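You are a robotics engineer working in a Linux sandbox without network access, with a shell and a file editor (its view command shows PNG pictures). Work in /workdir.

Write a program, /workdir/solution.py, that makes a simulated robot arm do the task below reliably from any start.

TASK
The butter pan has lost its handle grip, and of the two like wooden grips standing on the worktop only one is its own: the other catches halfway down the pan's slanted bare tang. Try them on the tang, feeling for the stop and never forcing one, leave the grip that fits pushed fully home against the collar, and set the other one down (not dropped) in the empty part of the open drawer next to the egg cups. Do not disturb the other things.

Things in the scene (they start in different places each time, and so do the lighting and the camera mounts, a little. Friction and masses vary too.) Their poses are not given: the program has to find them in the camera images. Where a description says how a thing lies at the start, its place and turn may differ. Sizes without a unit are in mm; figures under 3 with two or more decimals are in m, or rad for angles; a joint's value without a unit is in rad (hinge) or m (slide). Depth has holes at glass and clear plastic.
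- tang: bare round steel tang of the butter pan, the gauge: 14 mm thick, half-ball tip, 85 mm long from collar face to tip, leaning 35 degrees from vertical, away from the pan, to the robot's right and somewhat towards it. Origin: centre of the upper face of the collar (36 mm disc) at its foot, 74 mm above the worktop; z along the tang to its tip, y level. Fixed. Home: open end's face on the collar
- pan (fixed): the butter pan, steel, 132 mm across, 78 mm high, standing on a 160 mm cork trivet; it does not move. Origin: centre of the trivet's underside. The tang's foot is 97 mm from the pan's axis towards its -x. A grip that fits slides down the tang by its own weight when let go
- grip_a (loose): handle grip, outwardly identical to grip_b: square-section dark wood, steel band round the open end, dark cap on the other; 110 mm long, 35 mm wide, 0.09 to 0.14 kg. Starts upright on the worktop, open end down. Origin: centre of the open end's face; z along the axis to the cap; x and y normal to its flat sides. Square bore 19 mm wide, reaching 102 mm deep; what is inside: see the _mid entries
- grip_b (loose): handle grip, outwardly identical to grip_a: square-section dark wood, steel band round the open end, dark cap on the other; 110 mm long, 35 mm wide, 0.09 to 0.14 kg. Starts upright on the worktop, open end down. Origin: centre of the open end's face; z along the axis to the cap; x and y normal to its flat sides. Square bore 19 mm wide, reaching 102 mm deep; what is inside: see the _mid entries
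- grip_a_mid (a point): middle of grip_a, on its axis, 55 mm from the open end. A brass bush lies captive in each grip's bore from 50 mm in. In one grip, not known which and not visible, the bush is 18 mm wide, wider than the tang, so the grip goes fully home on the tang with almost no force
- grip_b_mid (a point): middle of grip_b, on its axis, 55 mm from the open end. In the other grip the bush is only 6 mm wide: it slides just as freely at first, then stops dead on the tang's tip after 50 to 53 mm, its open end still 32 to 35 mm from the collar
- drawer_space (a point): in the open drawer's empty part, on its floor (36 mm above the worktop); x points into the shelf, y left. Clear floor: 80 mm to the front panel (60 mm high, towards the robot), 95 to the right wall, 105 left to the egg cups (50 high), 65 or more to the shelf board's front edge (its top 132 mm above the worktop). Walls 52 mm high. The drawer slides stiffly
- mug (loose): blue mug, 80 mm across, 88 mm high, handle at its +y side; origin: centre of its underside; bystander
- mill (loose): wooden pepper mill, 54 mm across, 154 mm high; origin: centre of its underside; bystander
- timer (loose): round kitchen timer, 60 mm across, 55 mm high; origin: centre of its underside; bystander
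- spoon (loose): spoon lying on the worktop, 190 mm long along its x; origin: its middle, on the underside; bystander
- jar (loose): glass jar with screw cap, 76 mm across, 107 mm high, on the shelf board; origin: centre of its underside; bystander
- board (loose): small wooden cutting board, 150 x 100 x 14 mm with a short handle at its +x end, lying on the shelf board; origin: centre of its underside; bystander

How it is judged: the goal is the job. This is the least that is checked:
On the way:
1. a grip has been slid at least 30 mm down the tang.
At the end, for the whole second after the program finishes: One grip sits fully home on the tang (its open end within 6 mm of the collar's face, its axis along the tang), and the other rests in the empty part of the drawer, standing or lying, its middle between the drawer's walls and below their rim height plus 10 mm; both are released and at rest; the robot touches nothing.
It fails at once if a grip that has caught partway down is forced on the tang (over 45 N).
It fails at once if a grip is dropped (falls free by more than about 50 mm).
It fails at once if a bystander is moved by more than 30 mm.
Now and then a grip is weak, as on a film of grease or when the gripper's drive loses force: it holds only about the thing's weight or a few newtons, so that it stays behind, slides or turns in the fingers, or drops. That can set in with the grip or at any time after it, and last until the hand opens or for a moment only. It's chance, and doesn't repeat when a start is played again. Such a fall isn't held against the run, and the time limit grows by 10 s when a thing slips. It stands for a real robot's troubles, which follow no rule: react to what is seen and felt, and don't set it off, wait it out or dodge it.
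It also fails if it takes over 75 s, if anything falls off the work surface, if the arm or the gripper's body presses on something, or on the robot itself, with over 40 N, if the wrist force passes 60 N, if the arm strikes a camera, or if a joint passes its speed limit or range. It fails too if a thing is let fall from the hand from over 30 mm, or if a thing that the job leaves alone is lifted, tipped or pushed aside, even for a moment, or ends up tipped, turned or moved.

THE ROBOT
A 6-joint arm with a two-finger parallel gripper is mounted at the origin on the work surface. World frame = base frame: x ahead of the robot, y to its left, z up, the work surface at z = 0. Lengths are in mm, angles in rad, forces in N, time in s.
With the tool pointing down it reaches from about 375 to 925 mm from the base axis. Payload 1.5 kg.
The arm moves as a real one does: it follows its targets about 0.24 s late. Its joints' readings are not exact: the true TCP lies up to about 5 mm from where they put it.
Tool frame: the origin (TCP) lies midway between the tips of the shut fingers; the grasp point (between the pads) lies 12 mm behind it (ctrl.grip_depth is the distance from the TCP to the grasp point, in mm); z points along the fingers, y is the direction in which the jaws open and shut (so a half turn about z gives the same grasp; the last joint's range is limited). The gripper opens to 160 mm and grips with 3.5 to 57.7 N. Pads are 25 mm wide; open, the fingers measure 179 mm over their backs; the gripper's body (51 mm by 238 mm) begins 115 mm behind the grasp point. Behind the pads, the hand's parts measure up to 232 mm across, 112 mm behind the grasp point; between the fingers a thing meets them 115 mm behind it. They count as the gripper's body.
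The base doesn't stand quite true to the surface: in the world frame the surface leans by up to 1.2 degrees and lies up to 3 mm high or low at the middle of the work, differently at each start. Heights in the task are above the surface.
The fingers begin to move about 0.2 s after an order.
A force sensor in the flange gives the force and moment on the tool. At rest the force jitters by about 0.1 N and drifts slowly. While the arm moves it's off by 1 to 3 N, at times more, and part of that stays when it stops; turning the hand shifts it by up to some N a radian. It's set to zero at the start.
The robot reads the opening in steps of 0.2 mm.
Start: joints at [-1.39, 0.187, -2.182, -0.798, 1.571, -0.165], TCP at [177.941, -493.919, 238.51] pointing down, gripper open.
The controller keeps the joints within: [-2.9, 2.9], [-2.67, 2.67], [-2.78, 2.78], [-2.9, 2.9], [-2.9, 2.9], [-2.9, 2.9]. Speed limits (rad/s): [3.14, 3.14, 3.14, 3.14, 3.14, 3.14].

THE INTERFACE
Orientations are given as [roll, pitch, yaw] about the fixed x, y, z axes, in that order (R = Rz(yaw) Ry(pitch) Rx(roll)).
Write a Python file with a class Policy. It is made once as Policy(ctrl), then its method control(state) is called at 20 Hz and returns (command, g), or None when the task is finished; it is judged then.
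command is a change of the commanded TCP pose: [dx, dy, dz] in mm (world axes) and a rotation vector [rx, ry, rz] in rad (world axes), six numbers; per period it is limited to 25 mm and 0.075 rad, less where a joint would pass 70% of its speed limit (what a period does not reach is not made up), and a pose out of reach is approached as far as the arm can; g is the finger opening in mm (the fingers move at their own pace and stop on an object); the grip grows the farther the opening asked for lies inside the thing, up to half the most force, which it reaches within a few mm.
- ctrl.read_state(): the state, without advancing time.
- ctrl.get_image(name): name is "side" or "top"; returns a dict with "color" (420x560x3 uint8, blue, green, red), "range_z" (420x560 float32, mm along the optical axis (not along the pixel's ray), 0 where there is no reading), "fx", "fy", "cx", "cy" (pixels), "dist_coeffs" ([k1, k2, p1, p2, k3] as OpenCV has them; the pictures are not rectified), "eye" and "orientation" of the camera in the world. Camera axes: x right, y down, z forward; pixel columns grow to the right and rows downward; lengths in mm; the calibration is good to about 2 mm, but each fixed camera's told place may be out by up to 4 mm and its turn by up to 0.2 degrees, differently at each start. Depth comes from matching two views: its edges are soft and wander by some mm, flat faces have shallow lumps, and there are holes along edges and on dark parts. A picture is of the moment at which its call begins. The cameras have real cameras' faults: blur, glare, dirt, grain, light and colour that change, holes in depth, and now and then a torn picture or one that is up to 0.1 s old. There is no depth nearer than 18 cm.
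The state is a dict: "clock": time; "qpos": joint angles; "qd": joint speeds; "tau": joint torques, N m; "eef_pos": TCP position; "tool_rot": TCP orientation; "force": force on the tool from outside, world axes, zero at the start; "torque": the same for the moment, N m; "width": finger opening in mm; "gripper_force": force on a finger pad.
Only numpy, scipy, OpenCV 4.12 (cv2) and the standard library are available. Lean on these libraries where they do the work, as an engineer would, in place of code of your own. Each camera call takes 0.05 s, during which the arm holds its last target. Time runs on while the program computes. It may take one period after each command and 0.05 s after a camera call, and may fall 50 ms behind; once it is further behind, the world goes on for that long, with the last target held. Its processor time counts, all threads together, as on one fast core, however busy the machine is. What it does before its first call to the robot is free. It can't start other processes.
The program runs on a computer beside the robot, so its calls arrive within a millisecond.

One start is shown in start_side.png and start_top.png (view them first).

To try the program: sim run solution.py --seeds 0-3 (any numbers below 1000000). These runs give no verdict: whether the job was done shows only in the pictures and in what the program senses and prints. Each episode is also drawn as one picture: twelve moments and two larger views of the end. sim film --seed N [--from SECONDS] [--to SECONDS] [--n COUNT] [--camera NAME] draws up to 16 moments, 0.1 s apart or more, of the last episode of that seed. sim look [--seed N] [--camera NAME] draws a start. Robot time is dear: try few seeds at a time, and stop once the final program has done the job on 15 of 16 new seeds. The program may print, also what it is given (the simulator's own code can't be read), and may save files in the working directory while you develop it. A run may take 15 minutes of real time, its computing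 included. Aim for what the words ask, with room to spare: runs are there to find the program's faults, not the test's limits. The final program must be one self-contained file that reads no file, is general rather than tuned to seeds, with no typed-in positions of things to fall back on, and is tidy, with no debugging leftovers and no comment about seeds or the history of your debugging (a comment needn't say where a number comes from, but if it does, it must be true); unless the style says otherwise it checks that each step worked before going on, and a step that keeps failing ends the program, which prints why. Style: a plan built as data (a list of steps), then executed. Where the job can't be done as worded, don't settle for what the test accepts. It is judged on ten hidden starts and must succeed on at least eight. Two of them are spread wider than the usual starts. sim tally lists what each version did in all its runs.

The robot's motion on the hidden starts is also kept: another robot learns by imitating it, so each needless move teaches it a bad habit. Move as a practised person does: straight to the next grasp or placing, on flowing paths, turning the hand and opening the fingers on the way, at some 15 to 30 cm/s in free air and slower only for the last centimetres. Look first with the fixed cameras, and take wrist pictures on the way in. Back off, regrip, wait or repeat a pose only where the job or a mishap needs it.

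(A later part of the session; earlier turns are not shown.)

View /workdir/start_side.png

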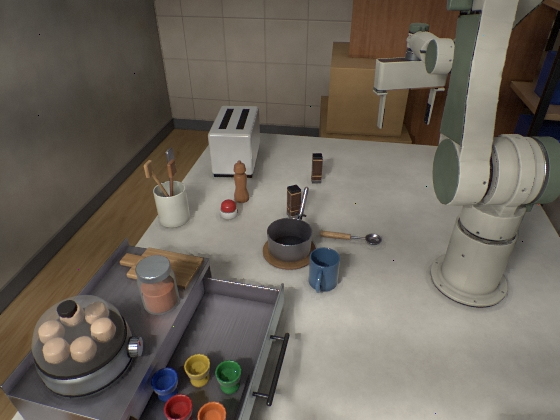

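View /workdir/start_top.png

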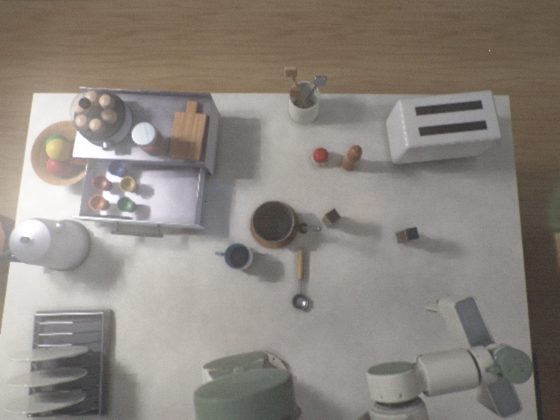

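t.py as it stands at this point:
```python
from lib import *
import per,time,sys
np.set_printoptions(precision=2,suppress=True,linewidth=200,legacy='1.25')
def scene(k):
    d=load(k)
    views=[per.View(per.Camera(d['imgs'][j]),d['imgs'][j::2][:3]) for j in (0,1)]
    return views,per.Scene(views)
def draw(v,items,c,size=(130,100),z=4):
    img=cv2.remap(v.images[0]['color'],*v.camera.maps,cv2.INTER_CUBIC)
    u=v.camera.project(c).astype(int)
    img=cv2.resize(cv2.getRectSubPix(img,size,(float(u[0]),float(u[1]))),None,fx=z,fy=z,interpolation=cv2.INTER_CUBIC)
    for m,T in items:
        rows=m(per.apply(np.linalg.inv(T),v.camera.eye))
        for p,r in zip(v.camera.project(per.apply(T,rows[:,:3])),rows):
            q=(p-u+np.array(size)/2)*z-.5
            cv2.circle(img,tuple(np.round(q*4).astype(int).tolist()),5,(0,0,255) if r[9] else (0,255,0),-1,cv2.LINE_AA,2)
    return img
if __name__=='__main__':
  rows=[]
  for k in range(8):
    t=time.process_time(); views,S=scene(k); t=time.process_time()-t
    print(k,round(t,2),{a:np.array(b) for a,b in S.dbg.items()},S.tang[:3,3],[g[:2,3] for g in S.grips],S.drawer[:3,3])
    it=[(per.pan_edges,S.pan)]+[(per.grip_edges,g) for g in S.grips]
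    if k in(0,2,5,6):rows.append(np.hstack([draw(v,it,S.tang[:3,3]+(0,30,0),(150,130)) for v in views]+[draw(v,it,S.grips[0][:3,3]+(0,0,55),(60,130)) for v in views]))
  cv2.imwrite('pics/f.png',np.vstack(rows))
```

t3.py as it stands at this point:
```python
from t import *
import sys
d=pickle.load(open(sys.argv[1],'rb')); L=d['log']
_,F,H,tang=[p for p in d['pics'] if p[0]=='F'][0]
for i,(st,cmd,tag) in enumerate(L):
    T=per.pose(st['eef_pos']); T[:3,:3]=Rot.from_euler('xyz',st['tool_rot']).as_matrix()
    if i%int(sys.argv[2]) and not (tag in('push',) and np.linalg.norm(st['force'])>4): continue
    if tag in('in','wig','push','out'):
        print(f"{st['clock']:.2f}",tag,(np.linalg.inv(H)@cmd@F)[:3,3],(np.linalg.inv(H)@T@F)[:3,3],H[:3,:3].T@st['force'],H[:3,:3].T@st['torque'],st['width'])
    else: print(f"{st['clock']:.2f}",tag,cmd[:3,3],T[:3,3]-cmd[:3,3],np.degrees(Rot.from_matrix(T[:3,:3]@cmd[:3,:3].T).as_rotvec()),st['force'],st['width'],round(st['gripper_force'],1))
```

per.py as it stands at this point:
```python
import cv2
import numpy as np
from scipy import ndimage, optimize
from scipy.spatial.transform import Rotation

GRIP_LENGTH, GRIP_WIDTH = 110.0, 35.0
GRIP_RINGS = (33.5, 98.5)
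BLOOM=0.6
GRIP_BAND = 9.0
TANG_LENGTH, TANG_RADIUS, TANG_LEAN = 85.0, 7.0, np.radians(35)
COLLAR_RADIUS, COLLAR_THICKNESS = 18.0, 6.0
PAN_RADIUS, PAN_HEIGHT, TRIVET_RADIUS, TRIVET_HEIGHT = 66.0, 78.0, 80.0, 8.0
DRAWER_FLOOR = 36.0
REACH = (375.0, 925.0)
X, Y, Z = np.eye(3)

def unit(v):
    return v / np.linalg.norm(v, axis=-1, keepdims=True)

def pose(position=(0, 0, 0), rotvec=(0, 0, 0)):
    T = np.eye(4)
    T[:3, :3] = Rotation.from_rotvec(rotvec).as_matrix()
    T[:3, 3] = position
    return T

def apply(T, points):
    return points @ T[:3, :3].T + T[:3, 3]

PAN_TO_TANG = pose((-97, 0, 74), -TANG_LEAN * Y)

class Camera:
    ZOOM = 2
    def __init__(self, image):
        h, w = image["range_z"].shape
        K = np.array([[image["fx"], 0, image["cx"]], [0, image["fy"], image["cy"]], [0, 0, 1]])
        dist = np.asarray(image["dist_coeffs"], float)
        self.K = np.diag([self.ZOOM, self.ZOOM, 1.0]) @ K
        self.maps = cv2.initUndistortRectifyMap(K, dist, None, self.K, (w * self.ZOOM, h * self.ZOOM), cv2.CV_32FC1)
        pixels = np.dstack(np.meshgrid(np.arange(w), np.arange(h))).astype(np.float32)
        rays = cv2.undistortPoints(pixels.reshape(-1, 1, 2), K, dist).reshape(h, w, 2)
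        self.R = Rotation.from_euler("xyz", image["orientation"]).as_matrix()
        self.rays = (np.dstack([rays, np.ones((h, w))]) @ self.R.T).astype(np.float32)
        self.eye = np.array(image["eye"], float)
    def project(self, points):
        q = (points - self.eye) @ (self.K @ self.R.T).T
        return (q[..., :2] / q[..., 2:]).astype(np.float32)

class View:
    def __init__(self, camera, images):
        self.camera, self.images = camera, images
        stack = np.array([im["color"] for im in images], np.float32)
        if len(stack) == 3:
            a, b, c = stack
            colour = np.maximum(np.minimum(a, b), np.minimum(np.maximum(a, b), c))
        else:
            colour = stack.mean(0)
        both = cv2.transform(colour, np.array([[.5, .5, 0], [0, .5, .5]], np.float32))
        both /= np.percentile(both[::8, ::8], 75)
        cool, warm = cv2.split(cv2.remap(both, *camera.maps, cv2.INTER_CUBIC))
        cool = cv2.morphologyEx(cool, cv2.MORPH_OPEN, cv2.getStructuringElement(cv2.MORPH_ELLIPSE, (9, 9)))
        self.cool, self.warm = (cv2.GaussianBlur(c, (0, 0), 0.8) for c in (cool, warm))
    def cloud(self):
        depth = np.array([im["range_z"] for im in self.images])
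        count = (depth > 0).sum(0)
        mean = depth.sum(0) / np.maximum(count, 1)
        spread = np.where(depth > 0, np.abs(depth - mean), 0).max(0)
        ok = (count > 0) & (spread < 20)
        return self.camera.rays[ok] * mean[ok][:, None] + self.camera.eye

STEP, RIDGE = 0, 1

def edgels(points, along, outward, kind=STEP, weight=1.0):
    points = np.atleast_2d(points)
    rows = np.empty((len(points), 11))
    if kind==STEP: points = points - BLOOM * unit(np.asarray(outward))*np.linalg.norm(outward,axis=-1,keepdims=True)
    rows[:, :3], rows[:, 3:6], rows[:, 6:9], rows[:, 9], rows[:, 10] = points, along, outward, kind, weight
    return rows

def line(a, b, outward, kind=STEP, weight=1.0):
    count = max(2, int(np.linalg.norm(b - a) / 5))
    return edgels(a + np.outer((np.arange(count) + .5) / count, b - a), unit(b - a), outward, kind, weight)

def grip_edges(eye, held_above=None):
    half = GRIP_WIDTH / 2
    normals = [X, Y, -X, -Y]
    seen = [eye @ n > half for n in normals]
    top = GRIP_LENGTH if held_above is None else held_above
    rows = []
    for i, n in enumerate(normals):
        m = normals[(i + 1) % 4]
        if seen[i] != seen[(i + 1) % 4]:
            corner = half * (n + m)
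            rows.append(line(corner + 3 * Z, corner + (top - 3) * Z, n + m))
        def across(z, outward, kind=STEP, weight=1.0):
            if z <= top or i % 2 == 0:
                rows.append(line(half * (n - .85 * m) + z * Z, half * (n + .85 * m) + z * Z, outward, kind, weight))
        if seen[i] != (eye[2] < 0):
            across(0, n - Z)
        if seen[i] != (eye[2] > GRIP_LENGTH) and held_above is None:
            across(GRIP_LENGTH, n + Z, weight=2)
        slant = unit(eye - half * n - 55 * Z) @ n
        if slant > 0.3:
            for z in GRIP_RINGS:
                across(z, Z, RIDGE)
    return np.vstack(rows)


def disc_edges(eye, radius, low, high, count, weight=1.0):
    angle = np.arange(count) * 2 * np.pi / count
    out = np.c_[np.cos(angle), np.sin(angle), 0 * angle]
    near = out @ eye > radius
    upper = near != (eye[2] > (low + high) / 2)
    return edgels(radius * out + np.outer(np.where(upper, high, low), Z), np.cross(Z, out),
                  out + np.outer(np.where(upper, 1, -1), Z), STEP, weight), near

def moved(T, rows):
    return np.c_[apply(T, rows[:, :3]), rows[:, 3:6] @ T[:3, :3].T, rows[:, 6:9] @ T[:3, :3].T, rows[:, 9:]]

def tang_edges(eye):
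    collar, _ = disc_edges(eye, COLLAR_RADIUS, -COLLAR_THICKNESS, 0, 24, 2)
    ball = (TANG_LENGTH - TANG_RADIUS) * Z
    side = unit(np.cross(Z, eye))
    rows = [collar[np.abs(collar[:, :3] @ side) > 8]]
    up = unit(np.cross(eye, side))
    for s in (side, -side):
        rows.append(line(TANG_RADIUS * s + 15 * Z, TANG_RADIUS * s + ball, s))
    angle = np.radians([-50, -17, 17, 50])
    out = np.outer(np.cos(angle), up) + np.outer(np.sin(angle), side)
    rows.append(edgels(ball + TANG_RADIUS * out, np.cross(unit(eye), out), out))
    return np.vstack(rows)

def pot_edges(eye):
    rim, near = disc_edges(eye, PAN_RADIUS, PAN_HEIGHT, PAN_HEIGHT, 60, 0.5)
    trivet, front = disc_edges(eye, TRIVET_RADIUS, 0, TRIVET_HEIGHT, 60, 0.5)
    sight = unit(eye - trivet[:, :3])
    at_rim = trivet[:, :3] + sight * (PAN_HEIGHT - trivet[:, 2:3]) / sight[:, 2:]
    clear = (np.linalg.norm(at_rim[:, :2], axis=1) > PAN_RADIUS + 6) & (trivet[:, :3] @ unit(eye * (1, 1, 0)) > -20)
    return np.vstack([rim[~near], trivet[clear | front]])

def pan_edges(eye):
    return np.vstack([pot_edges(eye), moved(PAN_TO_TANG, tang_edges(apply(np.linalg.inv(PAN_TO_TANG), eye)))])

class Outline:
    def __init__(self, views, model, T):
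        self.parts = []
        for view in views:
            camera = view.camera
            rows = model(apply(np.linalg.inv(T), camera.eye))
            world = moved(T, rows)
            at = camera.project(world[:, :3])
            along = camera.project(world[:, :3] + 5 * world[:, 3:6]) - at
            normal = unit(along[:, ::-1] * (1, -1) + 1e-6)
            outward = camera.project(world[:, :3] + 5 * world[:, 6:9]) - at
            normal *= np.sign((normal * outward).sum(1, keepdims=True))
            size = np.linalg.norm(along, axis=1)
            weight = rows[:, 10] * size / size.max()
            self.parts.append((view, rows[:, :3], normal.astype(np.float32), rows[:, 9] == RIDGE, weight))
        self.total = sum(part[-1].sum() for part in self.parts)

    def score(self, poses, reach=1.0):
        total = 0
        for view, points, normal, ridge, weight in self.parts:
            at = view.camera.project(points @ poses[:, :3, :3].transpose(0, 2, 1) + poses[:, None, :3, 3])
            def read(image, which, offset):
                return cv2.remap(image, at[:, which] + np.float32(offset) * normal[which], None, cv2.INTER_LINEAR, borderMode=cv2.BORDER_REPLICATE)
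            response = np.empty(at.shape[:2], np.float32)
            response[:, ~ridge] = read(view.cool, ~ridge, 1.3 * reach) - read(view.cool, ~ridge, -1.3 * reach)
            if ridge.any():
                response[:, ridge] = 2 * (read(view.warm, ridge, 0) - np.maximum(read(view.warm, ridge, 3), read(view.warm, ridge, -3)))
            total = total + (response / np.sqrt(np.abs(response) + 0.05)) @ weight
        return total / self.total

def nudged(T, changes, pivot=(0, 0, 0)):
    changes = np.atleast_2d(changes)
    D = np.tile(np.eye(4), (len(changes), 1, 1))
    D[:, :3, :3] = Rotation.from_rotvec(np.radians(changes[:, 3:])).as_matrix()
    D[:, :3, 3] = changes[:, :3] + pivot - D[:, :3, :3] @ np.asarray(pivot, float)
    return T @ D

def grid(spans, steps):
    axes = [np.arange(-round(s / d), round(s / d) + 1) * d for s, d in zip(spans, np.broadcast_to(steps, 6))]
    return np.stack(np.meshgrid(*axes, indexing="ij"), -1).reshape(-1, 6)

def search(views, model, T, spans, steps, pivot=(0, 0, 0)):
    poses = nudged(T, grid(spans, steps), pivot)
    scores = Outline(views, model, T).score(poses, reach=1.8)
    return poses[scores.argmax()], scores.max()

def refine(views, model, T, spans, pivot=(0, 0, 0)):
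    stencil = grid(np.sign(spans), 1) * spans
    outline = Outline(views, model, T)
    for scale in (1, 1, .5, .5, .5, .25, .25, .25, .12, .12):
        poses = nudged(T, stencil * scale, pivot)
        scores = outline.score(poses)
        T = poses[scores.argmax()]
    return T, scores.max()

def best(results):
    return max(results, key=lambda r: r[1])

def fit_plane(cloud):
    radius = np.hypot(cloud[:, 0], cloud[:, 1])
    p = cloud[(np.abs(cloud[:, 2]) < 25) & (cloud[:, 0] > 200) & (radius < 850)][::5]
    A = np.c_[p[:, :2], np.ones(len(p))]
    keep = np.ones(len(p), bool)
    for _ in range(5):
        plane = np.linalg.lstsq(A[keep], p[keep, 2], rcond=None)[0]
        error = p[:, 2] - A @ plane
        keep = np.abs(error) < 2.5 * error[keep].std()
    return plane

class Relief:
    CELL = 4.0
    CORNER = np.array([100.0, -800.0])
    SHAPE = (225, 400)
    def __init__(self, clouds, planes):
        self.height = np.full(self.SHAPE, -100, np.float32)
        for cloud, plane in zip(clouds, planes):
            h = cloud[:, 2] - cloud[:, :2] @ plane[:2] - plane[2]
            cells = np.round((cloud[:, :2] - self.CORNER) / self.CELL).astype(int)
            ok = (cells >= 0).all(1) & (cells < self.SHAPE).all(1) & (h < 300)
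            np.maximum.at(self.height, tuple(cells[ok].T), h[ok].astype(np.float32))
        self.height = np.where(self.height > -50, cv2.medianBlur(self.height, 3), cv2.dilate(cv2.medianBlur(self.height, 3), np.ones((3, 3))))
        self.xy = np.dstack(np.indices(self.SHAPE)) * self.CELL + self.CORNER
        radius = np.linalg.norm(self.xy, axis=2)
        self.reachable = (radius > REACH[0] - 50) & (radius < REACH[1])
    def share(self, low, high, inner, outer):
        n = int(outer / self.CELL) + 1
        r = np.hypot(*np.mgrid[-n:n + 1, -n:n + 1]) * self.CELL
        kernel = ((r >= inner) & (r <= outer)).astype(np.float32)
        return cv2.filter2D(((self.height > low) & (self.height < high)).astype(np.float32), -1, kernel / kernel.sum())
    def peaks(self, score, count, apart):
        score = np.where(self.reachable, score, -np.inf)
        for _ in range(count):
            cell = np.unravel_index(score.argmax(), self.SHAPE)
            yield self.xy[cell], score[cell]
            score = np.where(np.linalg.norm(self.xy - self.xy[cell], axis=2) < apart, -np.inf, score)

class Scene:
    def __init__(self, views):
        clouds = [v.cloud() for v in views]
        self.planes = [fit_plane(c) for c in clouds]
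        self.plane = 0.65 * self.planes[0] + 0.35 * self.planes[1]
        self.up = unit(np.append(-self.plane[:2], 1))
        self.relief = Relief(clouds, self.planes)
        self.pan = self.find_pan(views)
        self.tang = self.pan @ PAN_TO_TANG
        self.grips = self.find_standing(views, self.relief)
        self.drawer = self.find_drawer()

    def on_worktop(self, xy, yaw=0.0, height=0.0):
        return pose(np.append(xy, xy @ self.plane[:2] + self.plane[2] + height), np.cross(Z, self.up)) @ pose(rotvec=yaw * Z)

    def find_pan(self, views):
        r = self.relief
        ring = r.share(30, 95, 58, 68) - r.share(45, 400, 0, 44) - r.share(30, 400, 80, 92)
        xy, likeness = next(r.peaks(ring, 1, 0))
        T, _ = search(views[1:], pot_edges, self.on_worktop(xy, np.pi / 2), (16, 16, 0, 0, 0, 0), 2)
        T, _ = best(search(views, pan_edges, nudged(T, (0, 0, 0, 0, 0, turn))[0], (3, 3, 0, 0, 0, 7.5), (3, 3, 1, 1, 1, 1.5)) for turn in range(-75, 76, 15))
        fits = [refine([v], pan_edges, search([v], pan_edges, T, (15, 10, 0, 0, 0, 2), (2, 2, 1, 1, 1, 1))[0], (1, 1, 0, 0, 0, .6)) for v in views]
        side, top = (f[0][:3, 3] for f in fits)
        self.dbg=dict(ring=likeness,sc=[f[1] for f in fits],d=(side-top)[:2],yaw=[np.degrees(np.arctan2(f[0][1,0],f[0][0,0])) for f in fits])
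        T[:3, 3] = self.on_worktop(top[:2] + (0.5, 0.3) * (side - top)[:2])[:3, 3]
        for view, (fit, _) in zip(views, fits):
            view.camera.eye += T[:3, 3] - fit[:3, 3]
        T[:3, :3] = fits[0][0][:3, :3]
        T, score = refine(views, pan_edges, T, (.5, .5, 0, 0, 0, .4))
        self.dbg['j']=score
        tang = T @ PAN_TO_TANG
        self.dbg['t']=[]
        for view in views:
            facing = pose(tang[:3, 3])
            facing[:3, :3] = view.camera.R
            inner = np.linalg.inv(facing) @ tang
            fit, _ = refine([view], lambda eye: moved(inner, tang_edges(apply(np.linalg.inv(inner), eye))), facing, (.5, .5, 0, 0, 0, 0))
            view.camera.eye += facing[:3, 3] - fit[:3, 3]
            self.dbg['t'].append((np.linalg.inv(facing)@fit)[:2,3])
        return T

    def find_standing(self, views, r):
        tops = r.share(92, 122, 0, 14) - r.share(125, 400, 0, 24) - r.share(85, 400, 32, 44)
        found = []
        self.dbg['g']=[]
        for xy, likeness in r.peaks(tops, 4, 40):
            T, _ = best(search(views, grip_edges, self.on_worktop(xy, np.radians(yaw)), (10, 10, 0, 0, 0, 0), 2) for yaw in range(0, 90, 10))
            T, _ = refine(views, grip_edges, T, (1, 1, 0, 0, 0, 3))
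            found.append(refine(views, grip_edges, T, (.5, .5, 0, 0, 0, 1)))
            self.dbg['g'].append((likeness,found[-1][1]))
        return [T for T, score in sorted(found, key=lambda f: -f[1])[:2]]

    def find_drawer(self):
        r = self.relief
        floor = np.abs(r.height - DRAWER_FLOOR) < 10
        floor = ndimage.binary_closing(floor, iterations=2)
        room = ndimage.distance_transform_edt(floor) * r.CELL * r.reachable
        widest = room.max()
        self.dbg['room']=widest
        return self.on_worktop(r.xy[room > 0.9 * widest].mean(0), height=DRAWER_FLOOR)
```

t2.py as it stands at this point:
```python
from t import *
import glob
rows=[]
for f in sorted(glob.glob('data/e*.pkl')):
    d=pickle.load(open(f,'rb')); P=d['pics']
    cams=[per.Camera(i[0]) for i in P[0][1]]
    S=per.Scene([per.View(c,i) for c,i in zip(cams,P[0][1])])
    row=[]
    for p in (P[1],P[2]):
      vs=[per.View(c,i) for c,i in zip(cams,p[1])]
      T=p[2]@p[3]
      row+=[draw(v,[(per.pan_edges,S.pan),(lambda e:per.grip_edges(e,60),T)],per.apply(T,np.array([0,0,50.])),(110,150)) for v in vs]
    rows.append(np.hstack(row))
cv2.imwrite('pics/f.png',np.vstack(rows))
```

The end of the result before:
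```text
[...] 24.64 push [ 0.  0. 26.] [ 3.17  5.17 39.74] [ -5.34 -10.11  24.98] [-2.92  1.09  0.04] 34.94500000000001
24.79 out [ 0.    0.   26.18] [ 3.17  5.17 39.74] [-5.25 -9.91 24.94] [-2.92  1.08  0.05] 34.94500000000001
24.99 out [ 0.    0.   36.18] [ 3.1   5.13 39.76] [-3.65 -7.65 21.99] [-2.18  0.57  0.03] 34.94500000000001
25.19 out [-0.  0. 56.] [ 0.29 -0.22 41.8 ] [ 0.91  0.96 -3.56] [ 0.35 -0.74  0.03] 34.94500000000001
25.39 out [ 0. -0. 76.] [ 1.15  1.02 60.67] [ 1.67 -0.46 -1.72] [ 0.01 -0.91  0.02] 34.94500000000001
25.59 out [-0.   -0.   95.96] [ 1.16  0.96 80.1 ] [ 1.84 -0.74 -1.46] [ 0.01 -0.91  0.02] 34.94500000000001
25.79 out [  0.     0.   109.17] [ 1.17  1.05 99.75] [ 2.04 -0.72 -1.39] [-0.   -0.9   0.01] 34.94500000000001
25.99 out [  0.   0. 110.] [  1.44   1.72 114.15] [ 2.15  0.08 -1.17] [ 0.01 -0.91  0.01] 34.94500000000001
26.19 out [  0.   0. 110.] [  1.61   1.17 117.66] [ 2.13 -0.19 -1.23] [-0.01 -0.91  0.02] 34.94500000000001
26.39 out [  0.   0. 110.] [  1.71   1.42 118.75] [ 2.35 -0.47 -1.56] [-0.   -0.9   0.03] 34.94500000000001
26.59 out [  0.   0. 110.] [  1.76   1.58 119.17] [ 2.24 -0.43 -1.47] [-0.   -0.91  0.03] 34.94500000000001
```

```bash
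cd /workdir; python3 - <<'E'
s=open('per.py').read()
a=s.index('def grip_edges'); b=s.index('def disc_edges')
s=s[:a]+'''def grip_edges(eye, fingertips=None):
    half = GRIP_WIDTH / 2
    faces = [X, Y, -X, -Y]
    seen = [eye @ n > half for n in faces]
    bare = GRIP_LENGTH if fingertips is None else fingertips
    rows = []
    for i, n in enumerate(faces):
        m = faces[(i + 1) % 4]
        if seen[i] != seen[(i + 1) % 4]:
            corner = half * (n + m)
            rows.append(line(corner + GRIP_BAND * Z, corner + (bare - 2) * Z, n + m))
        marks = []
        if seen[i] != (eye[2] < 0):
            marks.append((0, n - Z, STEP, 0.5))
        if seen[i] != (eye[2] > GRIP_LENGTH):
            marks.append((GRIP_LENGTH, n + Z, STEP, 2 if fingertips is None else 1))
        if unit(eye - half * n - GRIP_LENGTH / 2 * Z) @ n > 0.3:
            marks += [(z, Z, RIDGE, 1.5) for z in GRIP_RINGS]
        for z, *look in marks:
            if z <= bare or i % 2 == 0:
                rows.append(line(half * (n - .8 * m) + z * Z, half * (n + .8 * m) + z * Z, *look))
    return np.vstack(rows)

'''+s[b:]
s=s.replace("GRIP_BAND = 9.0","GRIP_BAND = 12.0")
open('per.py','w').write(s)
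E
cat > t2.py <<'E'
from t import *
import glob
rows=[]
m=lambda e:per.grip_edges(e,60)
for f in sorted(glob.glob('data/e*.pkl')):
    d=pickle.load(open(f,'rb')); P=d['pics']
    cams=[per.Camera(i[0]) for i in P[0][1]]
    S=per.Scene([per.View(c,i) for c,i in zip(cams,P[0][1])])
    row=[]
    for p in [p for p in P[2:] if p[0]!='F']:
      T0=p[2]@p[3]
      for sel in ([slice(0,1),slice(1,2),slice(2,3),slice(0,3)] if len(p[1][0])==3 else [slice(0,1)]):
        t=time.process_time()
        vs=[per.View(c,i[sel]) for c,i in zip(cams,p[1])]
        T,_=per.search(vs,m,T0,(10,10,18,0,0,0),2)
        T,sc=per.refine(vs,m,T,(1,1,1,0,0,0))
        t=time.process_time()-t
        T2,sc2=per.refine(vs,m,T,(.5,.5,.5,0,1,0),(0,0,60))
        D=np.linalg.inv(T0)@T2
        print(f,p[0],round(t,3),(np.linalg.inv(T0)@T)[:3,3],round(sc,3),[per.Outline([v],m,T).score(T[None])[0].round(2) for v in vs],D[:3,3],np.degrees(Rot.from_matrix(D[:3,:3]).as_rotvec()),round(sc2,3),(np.linalg.inv(S.tang)@T)[:3,3])
      if len(row)<4: row+=[draw(v,[(per.pan_edges,S.pan),(m,T)],per.apply(T,np.array([0,0,50.])),(110,150)) for v in vs]
    rows.append(np.hstack(row))
cv2.imwrite('pics/f.png',np.vstack(rows))
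E
OMP_NUM_THREADS=1 python3 t2.py; python3 t3.py data/e557.pkl 3 | grep -E "wig|push" | awk 'NR%2==0' | cut -c1-110
```

View /workdir/pics/f.png

```text
data/e472.pkl hover 0.155 [ -1.    -3.38 -14.12] 0.439 [0.49, 0.38] [ -3.6   -4.19 -14.58] [-0.  2. -0.] 0.452 [-1.17  1.95 98.51]
data/e472.pkl hover 0.14 [ -1.    -3.38 -14.12] 0.437 [0.48, 0.38] [ -3.73  -3.63 -14.64] [-0.    2.12 -0.  ] 0.45 [-1.17  1.95 98.51]
data/e472.pkl hover 0.129 [ -1.12  -4.12 -14.  ] 0.44 [0.49, 0.38] [ -3.41  -3.74 -14.53] [-0.    1.88 -0.  ] 0.454 [-1.05  2.69 98.63]
data/e472.pkl hover 0.22 [ -1.12  -4.12 -14.  ] 0.439 [0.49, 0.38] [ -3.41  -3.75 -14.53] [-0.    1.88 -0.  ] 0.453 [-1.05  2.69 98.63]
data/e472.pkl out 0.121 [ -6.25  -3.87 -13.62] 0.364 [0.47, 0.24] [ -8.74  -3.44 -14.  ] [-0.    4.49  0.  ] 0.462 [-6.82 -1.84 95.62]
data/e501.pkl hover 0.15 [ -6.37   4.13 -11.25] 0.425 [0.44, 0.41] [ -8.19   3.82 -11.72] [ 0.    1.38 -0.  ] 0.435 [  4.38  -5.84 101.24]
data/e501.pkl hover 0.125 [ -6.37   4.13 -11.25] 0.418 [0.44, 0.4] [ -8.44   3.75 -11.72] [0.  1.5 0. ] 0.426 [  4.38  -5.84 101.24]
data/e501.pkl hover 0.126 [ -6.38   4.25 -11.37] 0.425 [0.44, 0.41] [ -8.07   3.94 -11.73] [ 0.    1.25 -0.  ] 0.436 [  4.38  -5.96 101.12]
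data/e501.pkl hover 0.141 [ -6.37   4.13 -11.25] 0.424 [0.44, 0.41] [ -8.25   3.82 -11.72] [ 0.    1.38 -0.  ] 0.435 [  4.38  -5.84 101.24]
data/e501.pkl push 0.125 [ -6.75   4.   -10.75] 0.437 [0.49, 0.37] [ -7.4    3.94 -10.81] [-0.   0.5  0. ] 0.439 [-0.61 -3.02 30.85]
data/e501.pkl out 0.129 [ -6.     4.   -11.38] 0.452 [0.46, 0.44] [ -7.68   3.63 -11.74] [-0.    1.13 -0.  ] 0.46 [  0.1    0.57 109.79]
data/e557.pkl hover 0.14 [ -2.    -0.38 -10.63] 0.48 [0.52, 0.44] [ -3.22  -0.57 -10.87] [0.   0.87 0.  ] 0.485 [ 1.82 -0.17 96.89]
data/e557.pkl hover 0.129 [ -2.    -0.38 -10.75] 0.481 [0.52, 0.44] [ -2.9   -0.57 -10.87] [-0.    0.63  0.  ] 0.484 [ 1.82 -0.17 96.77]
data/e557.pkl hover 0.131 [ -2.12  -0.62 -10.63] 0.479 [0.52, 0.43] [ -3.03  -0.62 -10.87] [0.   0.75 0.  ] 0.483 [ 1.94  0.07 96.89]
data/e557.pkl hover 0.159 [ -2.    -0.38 -10.75] 0.48 [0.52, 0.44] [ -3.04  -0.63 -10.87] [0.   0.75 0.  ] 0.484 [ 1.82 -0.17 96.77]
data/e557.pkl push 0.123 [ -2.75  -1.37 -10.  ] 0.502 [0.63, 0.35] [ -3.4   -1.55 -10.18] [0.  0.5 0. ] 0.504 [-0.74 -2.41 30.04]
data/e557.pkl out 0.127 [ -1.76   0.   -10.87] 0.444 [0.46, 0.43] [ -2.79  -0.25 -11.11] [-0.    0.75 -0.  ] 0.449 [ -0.16  -0.46 109.7 ]
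12.65 wig [ 0.51 -0.   50.  ] [ 0.14  0.58 54.47] [-0.14  2.89  2.22] [ 0.13 -0.88  0.03] 34.94500000000001
12.95 wig [ 2. -0. 50.] [ 0.43  0.37 53.82] [0.12 2.5  2.23] [ 0.13 -0.89  0.02] 34.94500000000001
13.25 wig [ 3.5  0.  50. ] [ 1.58  0.54 53.83] [-1.26  2.27  2.38] [ 0.04 -0.53  0.02] 34.94500000000001
13.55 wig [ 4.5 -0.  50. ] [ 1.84  1.05 53.74] [-6.78  0.47  2.88] [-0.39  1.08  0.02] 34.94500000000001
13.85 wig [ 4.3 -0.  50. ] [ 1.92  1.3  53.66] [-8.31  0.46  3.08] [-0.46  1.58  0.03] 34.94500000000001
14.15 wig [ 0.39  0.   50.  ] [ 1.87  1.29 53.69] [-7.83  1.1   1.31] [-0.18  1.33  0.02] 34.94500000000001
14.45 wig [ 0. -0. 50.] [ 1.75  1.06 55.1 ] [-2.43  2.62  1.92] [ 0.23 -0.12  0.01] 34.94500000000001
14.75 wig [-0.01  0.   50.  ] [ 1.64  0.18 54.91] [0.08 2.31 2.21] [ 0.13 -0.8   0.02] 34.94500000000001
15.05 wig [-1. -0. 50.] [ 0.47  0.62 54.68] [0.21 2.61 2.43] [ 0.12 -0.89  0.02] 34.94500000000001
15.35 wig [-2.5 -0.  50. ] [-1.14  0.58 54.51] [0.46 2.5  2.5 ] [ 0.13 -0.9   0.01] 34.94500000000001
15.65 wig [-4.  0. 50.] [-2.69  0.56 54.47] [0.72 3.03 2.16] [ 0.13 -0.9   0.01] 34.94500000000001
15.95 wig [-5.5 -0.  50. ] [-3.46  0.26 54.61] [1.65 2.88 1.41] [ 0.22 -1.44  0.02] 34.94500000000001
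16.25 wig [-6.25  0.   50.  ] [-3.78 -0.21 54.83] [6.65 3.75 0.57] [ 0.46 -2.85  0.03] 34.94500000000001
16.55 wig [-5.68  0.   50.  ] [-3.98 -0.34 54.86] [7.46 3.34 0.63] [ 0.47 -3.2   0.04] 34.94500000000001
16.85 wig [-0.73  0.   50.  ] [-3.91 -0.23 54.76] [5.32 1.88 3.45] [-0.   -2.63  0.01] 34.94500000000001
17.15 wig [ 0. -0. 50.] [-3.16  1.14 53.57] [0.13 2.1  2.33] [ 0.13 -0.87  0.02] 34.94500000000001
17.45 wig [ 0. -0. 50.] [-0.68  0.48 54.12] [0.17 2.3  2.39] [ 0.13 -0.9   0.01] 34.94500000000001
17.75 wig [ 0.    0.75 50.  ] [-0.06  0.61 54.38] [0.47 2.18 1.74] [ 0.1  -0.9   0.02] 34.94500000000001
18.05 wig [ 0.    2.25 50.  ] [ 0.57  1.68 54.79] [-0.1   2.61  2.17] [ 0.12 -0.87  0.02] 34.94500000000001
18.35 wig [ 0.    3.75 50.  ] [ 0.71  3.3  54.87] [0.45 2.52 2.01] [ 0.12 -0.91  0.01] 34.94500000000001
18.65 wig [ 0.    5.25 50.  ] [ 0.74  3.43 54.01] [-0.13 -0.5   2.49] [-0.75 -0.83  0.02] 34.94500000000001
18.95 wig [ 0.    5.75 50.  ] [ 1.11  3.47 53.39] [-0.43 -4.12  3.68] [-1.88 -0.7   0.01] 34.94500000000001
19.25 wig [ 0.    4.55 50.  ] [ 1.19  3.46 53.27] [-0.64 -4.5   4.04] [-2.01 -0.69  0.02] 34.94500000000001
19.55 wig [ 0.    0.16 50.  ] [-0.19  3.39 53.15] [0.67 0.24 1.48] [-0.61 -1.05  0.04] 34.94500000000001
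19.85 wig [ 0. -0. 50.] [-0.59  2.08 54.77] [0.23 2.28 1.97] [ 0.11 -0.89  0.01] 34.94500000000001
20.15 wig [ 0.   -0.05 50.  ] [ 0.01  0.96 54.57] [-0.21  2.95  2.32] [ 0.12 -0.87  0.01] 34.94500000000001
20.45 wig [ 0.   -1.25 50.  ] [ 0.11  0.38 54.5 ] [-0.18  2.82  2.11] [ 0.13 -0.88  0.02] 34.94500000000001
20.75 wig [ 0.   -2.75 50.  ] [ 0.04 -1.18 54.37] [-0.17  3.01  2.17] [ 0.14 -0.88  0.02] 34.94500000000001
21.05 wig [-0.   -4.25 50.  ] [-0.27 -1.6  54.84] [0.09 4.58 1.75] [ 0.75 -0.93  0.01] 34.94500000000001
21.35 wig [-0. -5. 50.] [-0.77 -1.69 55.41] [0.6  8.84 0.71] [ 2.05 -1.06  0.01] 34.94500000000001
21.65 wig [-0.   -4.43 50.  ] [-0.91 -1.69 55.58] [0.08 9.69 0.03] [ 2.24 -1.07  0.01] 34.94500000000001
21.95 wig [ 0.  -0.2 50. ] [-0.21 -1.61 55.73] [-0.97  5.53  1.91] [ 1.11 -0.64  0.01] 34.94500000000001
22.25 wig [ 0. -0. 50.] [ 1.14 -1.48 54.03] [0.3  2.13 1.9 ] [ 0.11 -0.89  0.01] 34.94500000000001
22.55 push [ 0.    0.   49.97] [ 0.27 -0.03 54.24] [0.18 2.33 1.7 ] [ 0.12 -0.88  0.02] 34.94500000000001
22.85 push [ 0.  0. 47.] [ 0.15  0.58 54.08] [-0.28  2.56  1.68] [ 0.1  -0.87  0.02] 34.94500000000001
23.15 push [ 0.   0.  42.5] [ 0.13  0.57 50.38] [0.11 2.55 1.85] [ 0.12 -0.9   0.01] 34.94500000000001
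23.45 push [ 0. -0. 38.] [ 0.13  0.59 45.97] [-0.07  2.17  2.32] [ 0.11 -0.88  0.02] 34.94500000000001
23.75 push [ 0.  -0.  33.5] [ 0.13  0.59 41.48] [0.11 1.86 2.19] [ 0.12 -0.89  0.01] 34.94500000000001
24.05 push [ 0. -0. 29.] [ 0.13  0.59 36.99] [0.22 2.67 1.58] [ 0.13 -0.89  0.01] 34.94500000000001
24.25 push [ 0.  0. 26.] [ 0.29  0.79 34.27] [-0.64  2.25  5.33] [-0.03 -0.78  0.03] 34.94500000000001
24.35 push [ 0.  -0.  24.5] [ 0.8   1.97 34.23] [-0.52  1.72  9.22] [-0.17 -0.74  0.02] 34.94500000000001
24.45 push [ 0.  -0.  24.5] [ 1.29  2.91 34.04] [-0.95 -0.06 14.72] [-0.56 -0.55  0.01] 34.94500000000001
24.55 push [ 0.  -0.  24.5] [ 1.62  3.22 33.87] [-2.41 -2.64 18.25] [-1.19 -0.09  0.01] 34.94500000000001
24.65 push [ 0.  -0.  24.5] [ 1.6   3.67 33.86] [-4.06 -3.68 20.26] [-1.4   0.11 -0.01] 34.94500000000001
24.75 push [ 0.  -0.  24.5] [ 1.62  3.76 33.85] [-4.32 -4.23 20.96] [-1.56  0.22  0.01] 34.94500000000001
24.85 push [ 0.  -0.  24.5] [ 1.63  3.79 33.83] [-4.44 -4.46 21.27] [-1.62  0.27  0.01] 34.94500000000001
24.95 push [ 0.  -0.  24.5] [ 1.63  3.8  33.83] [-4.35 -4.04 21.28] [-1.65  0.29  0.  ] 34.94500000000001
25.05 push [ 0.  -0.  24.5] [ 1.64  3.8  33.83] [-4.57 -4.08 21.4 ] [-1.65  0.29  0.  ] 34.94500000000001
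25.15 push [ 0.  -0.  24.5] [ 1.64  3.8  33.83] [-4.47 -4.34 21.21] [-1.66  0.3   0.  ] 34.94500000000001
```

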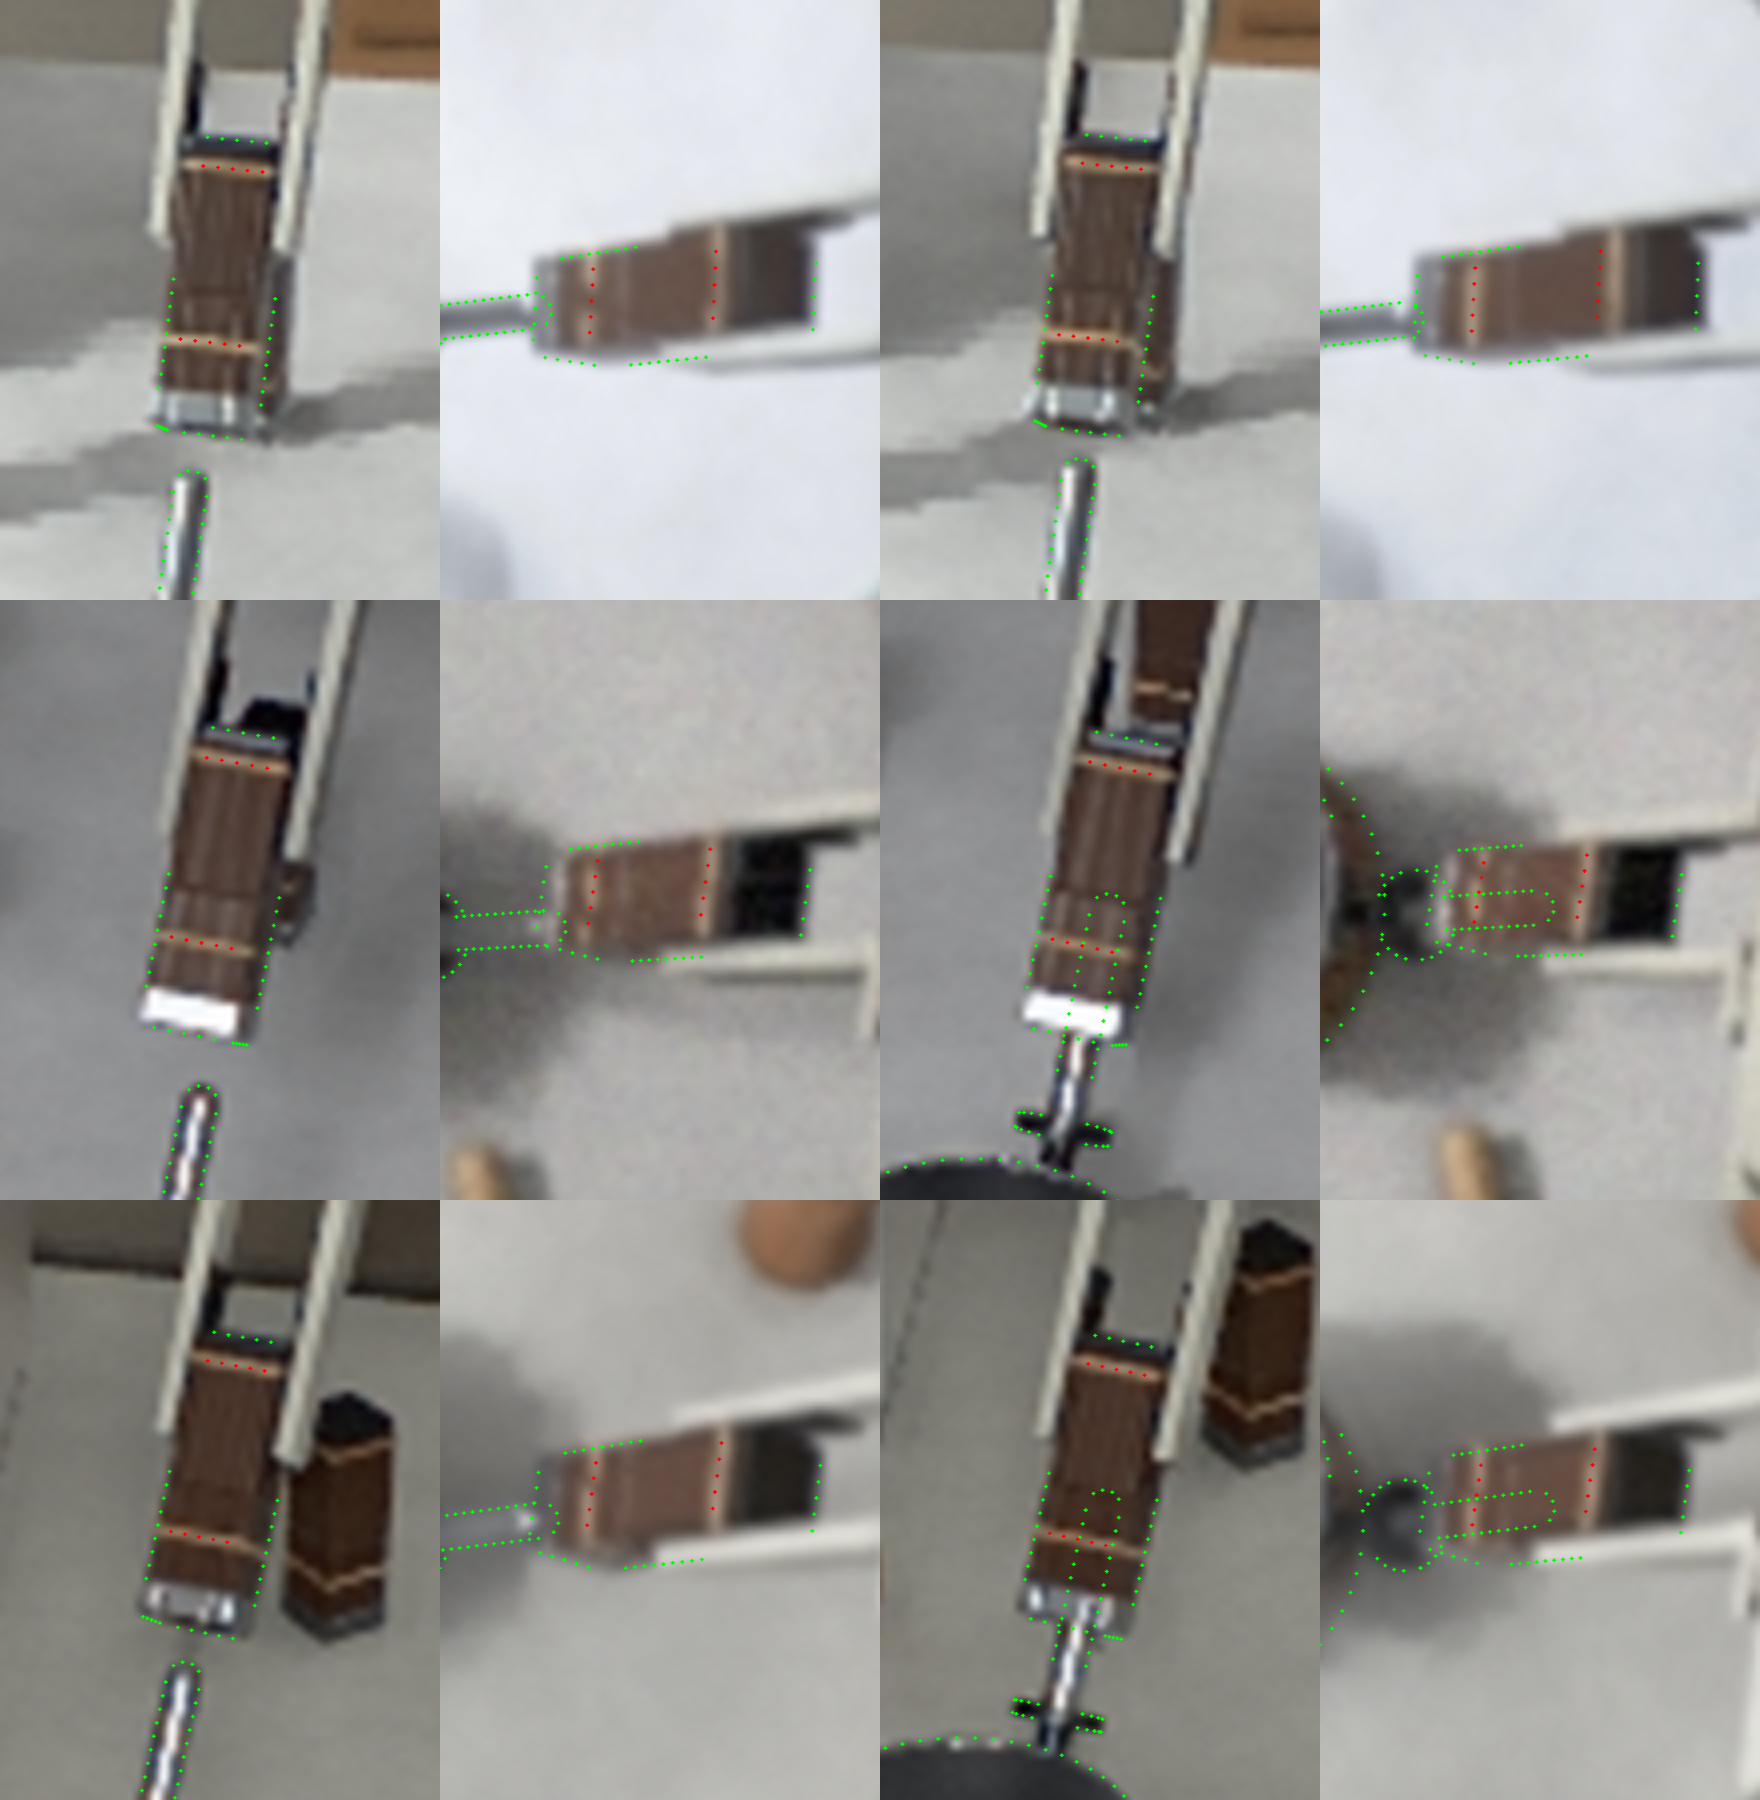

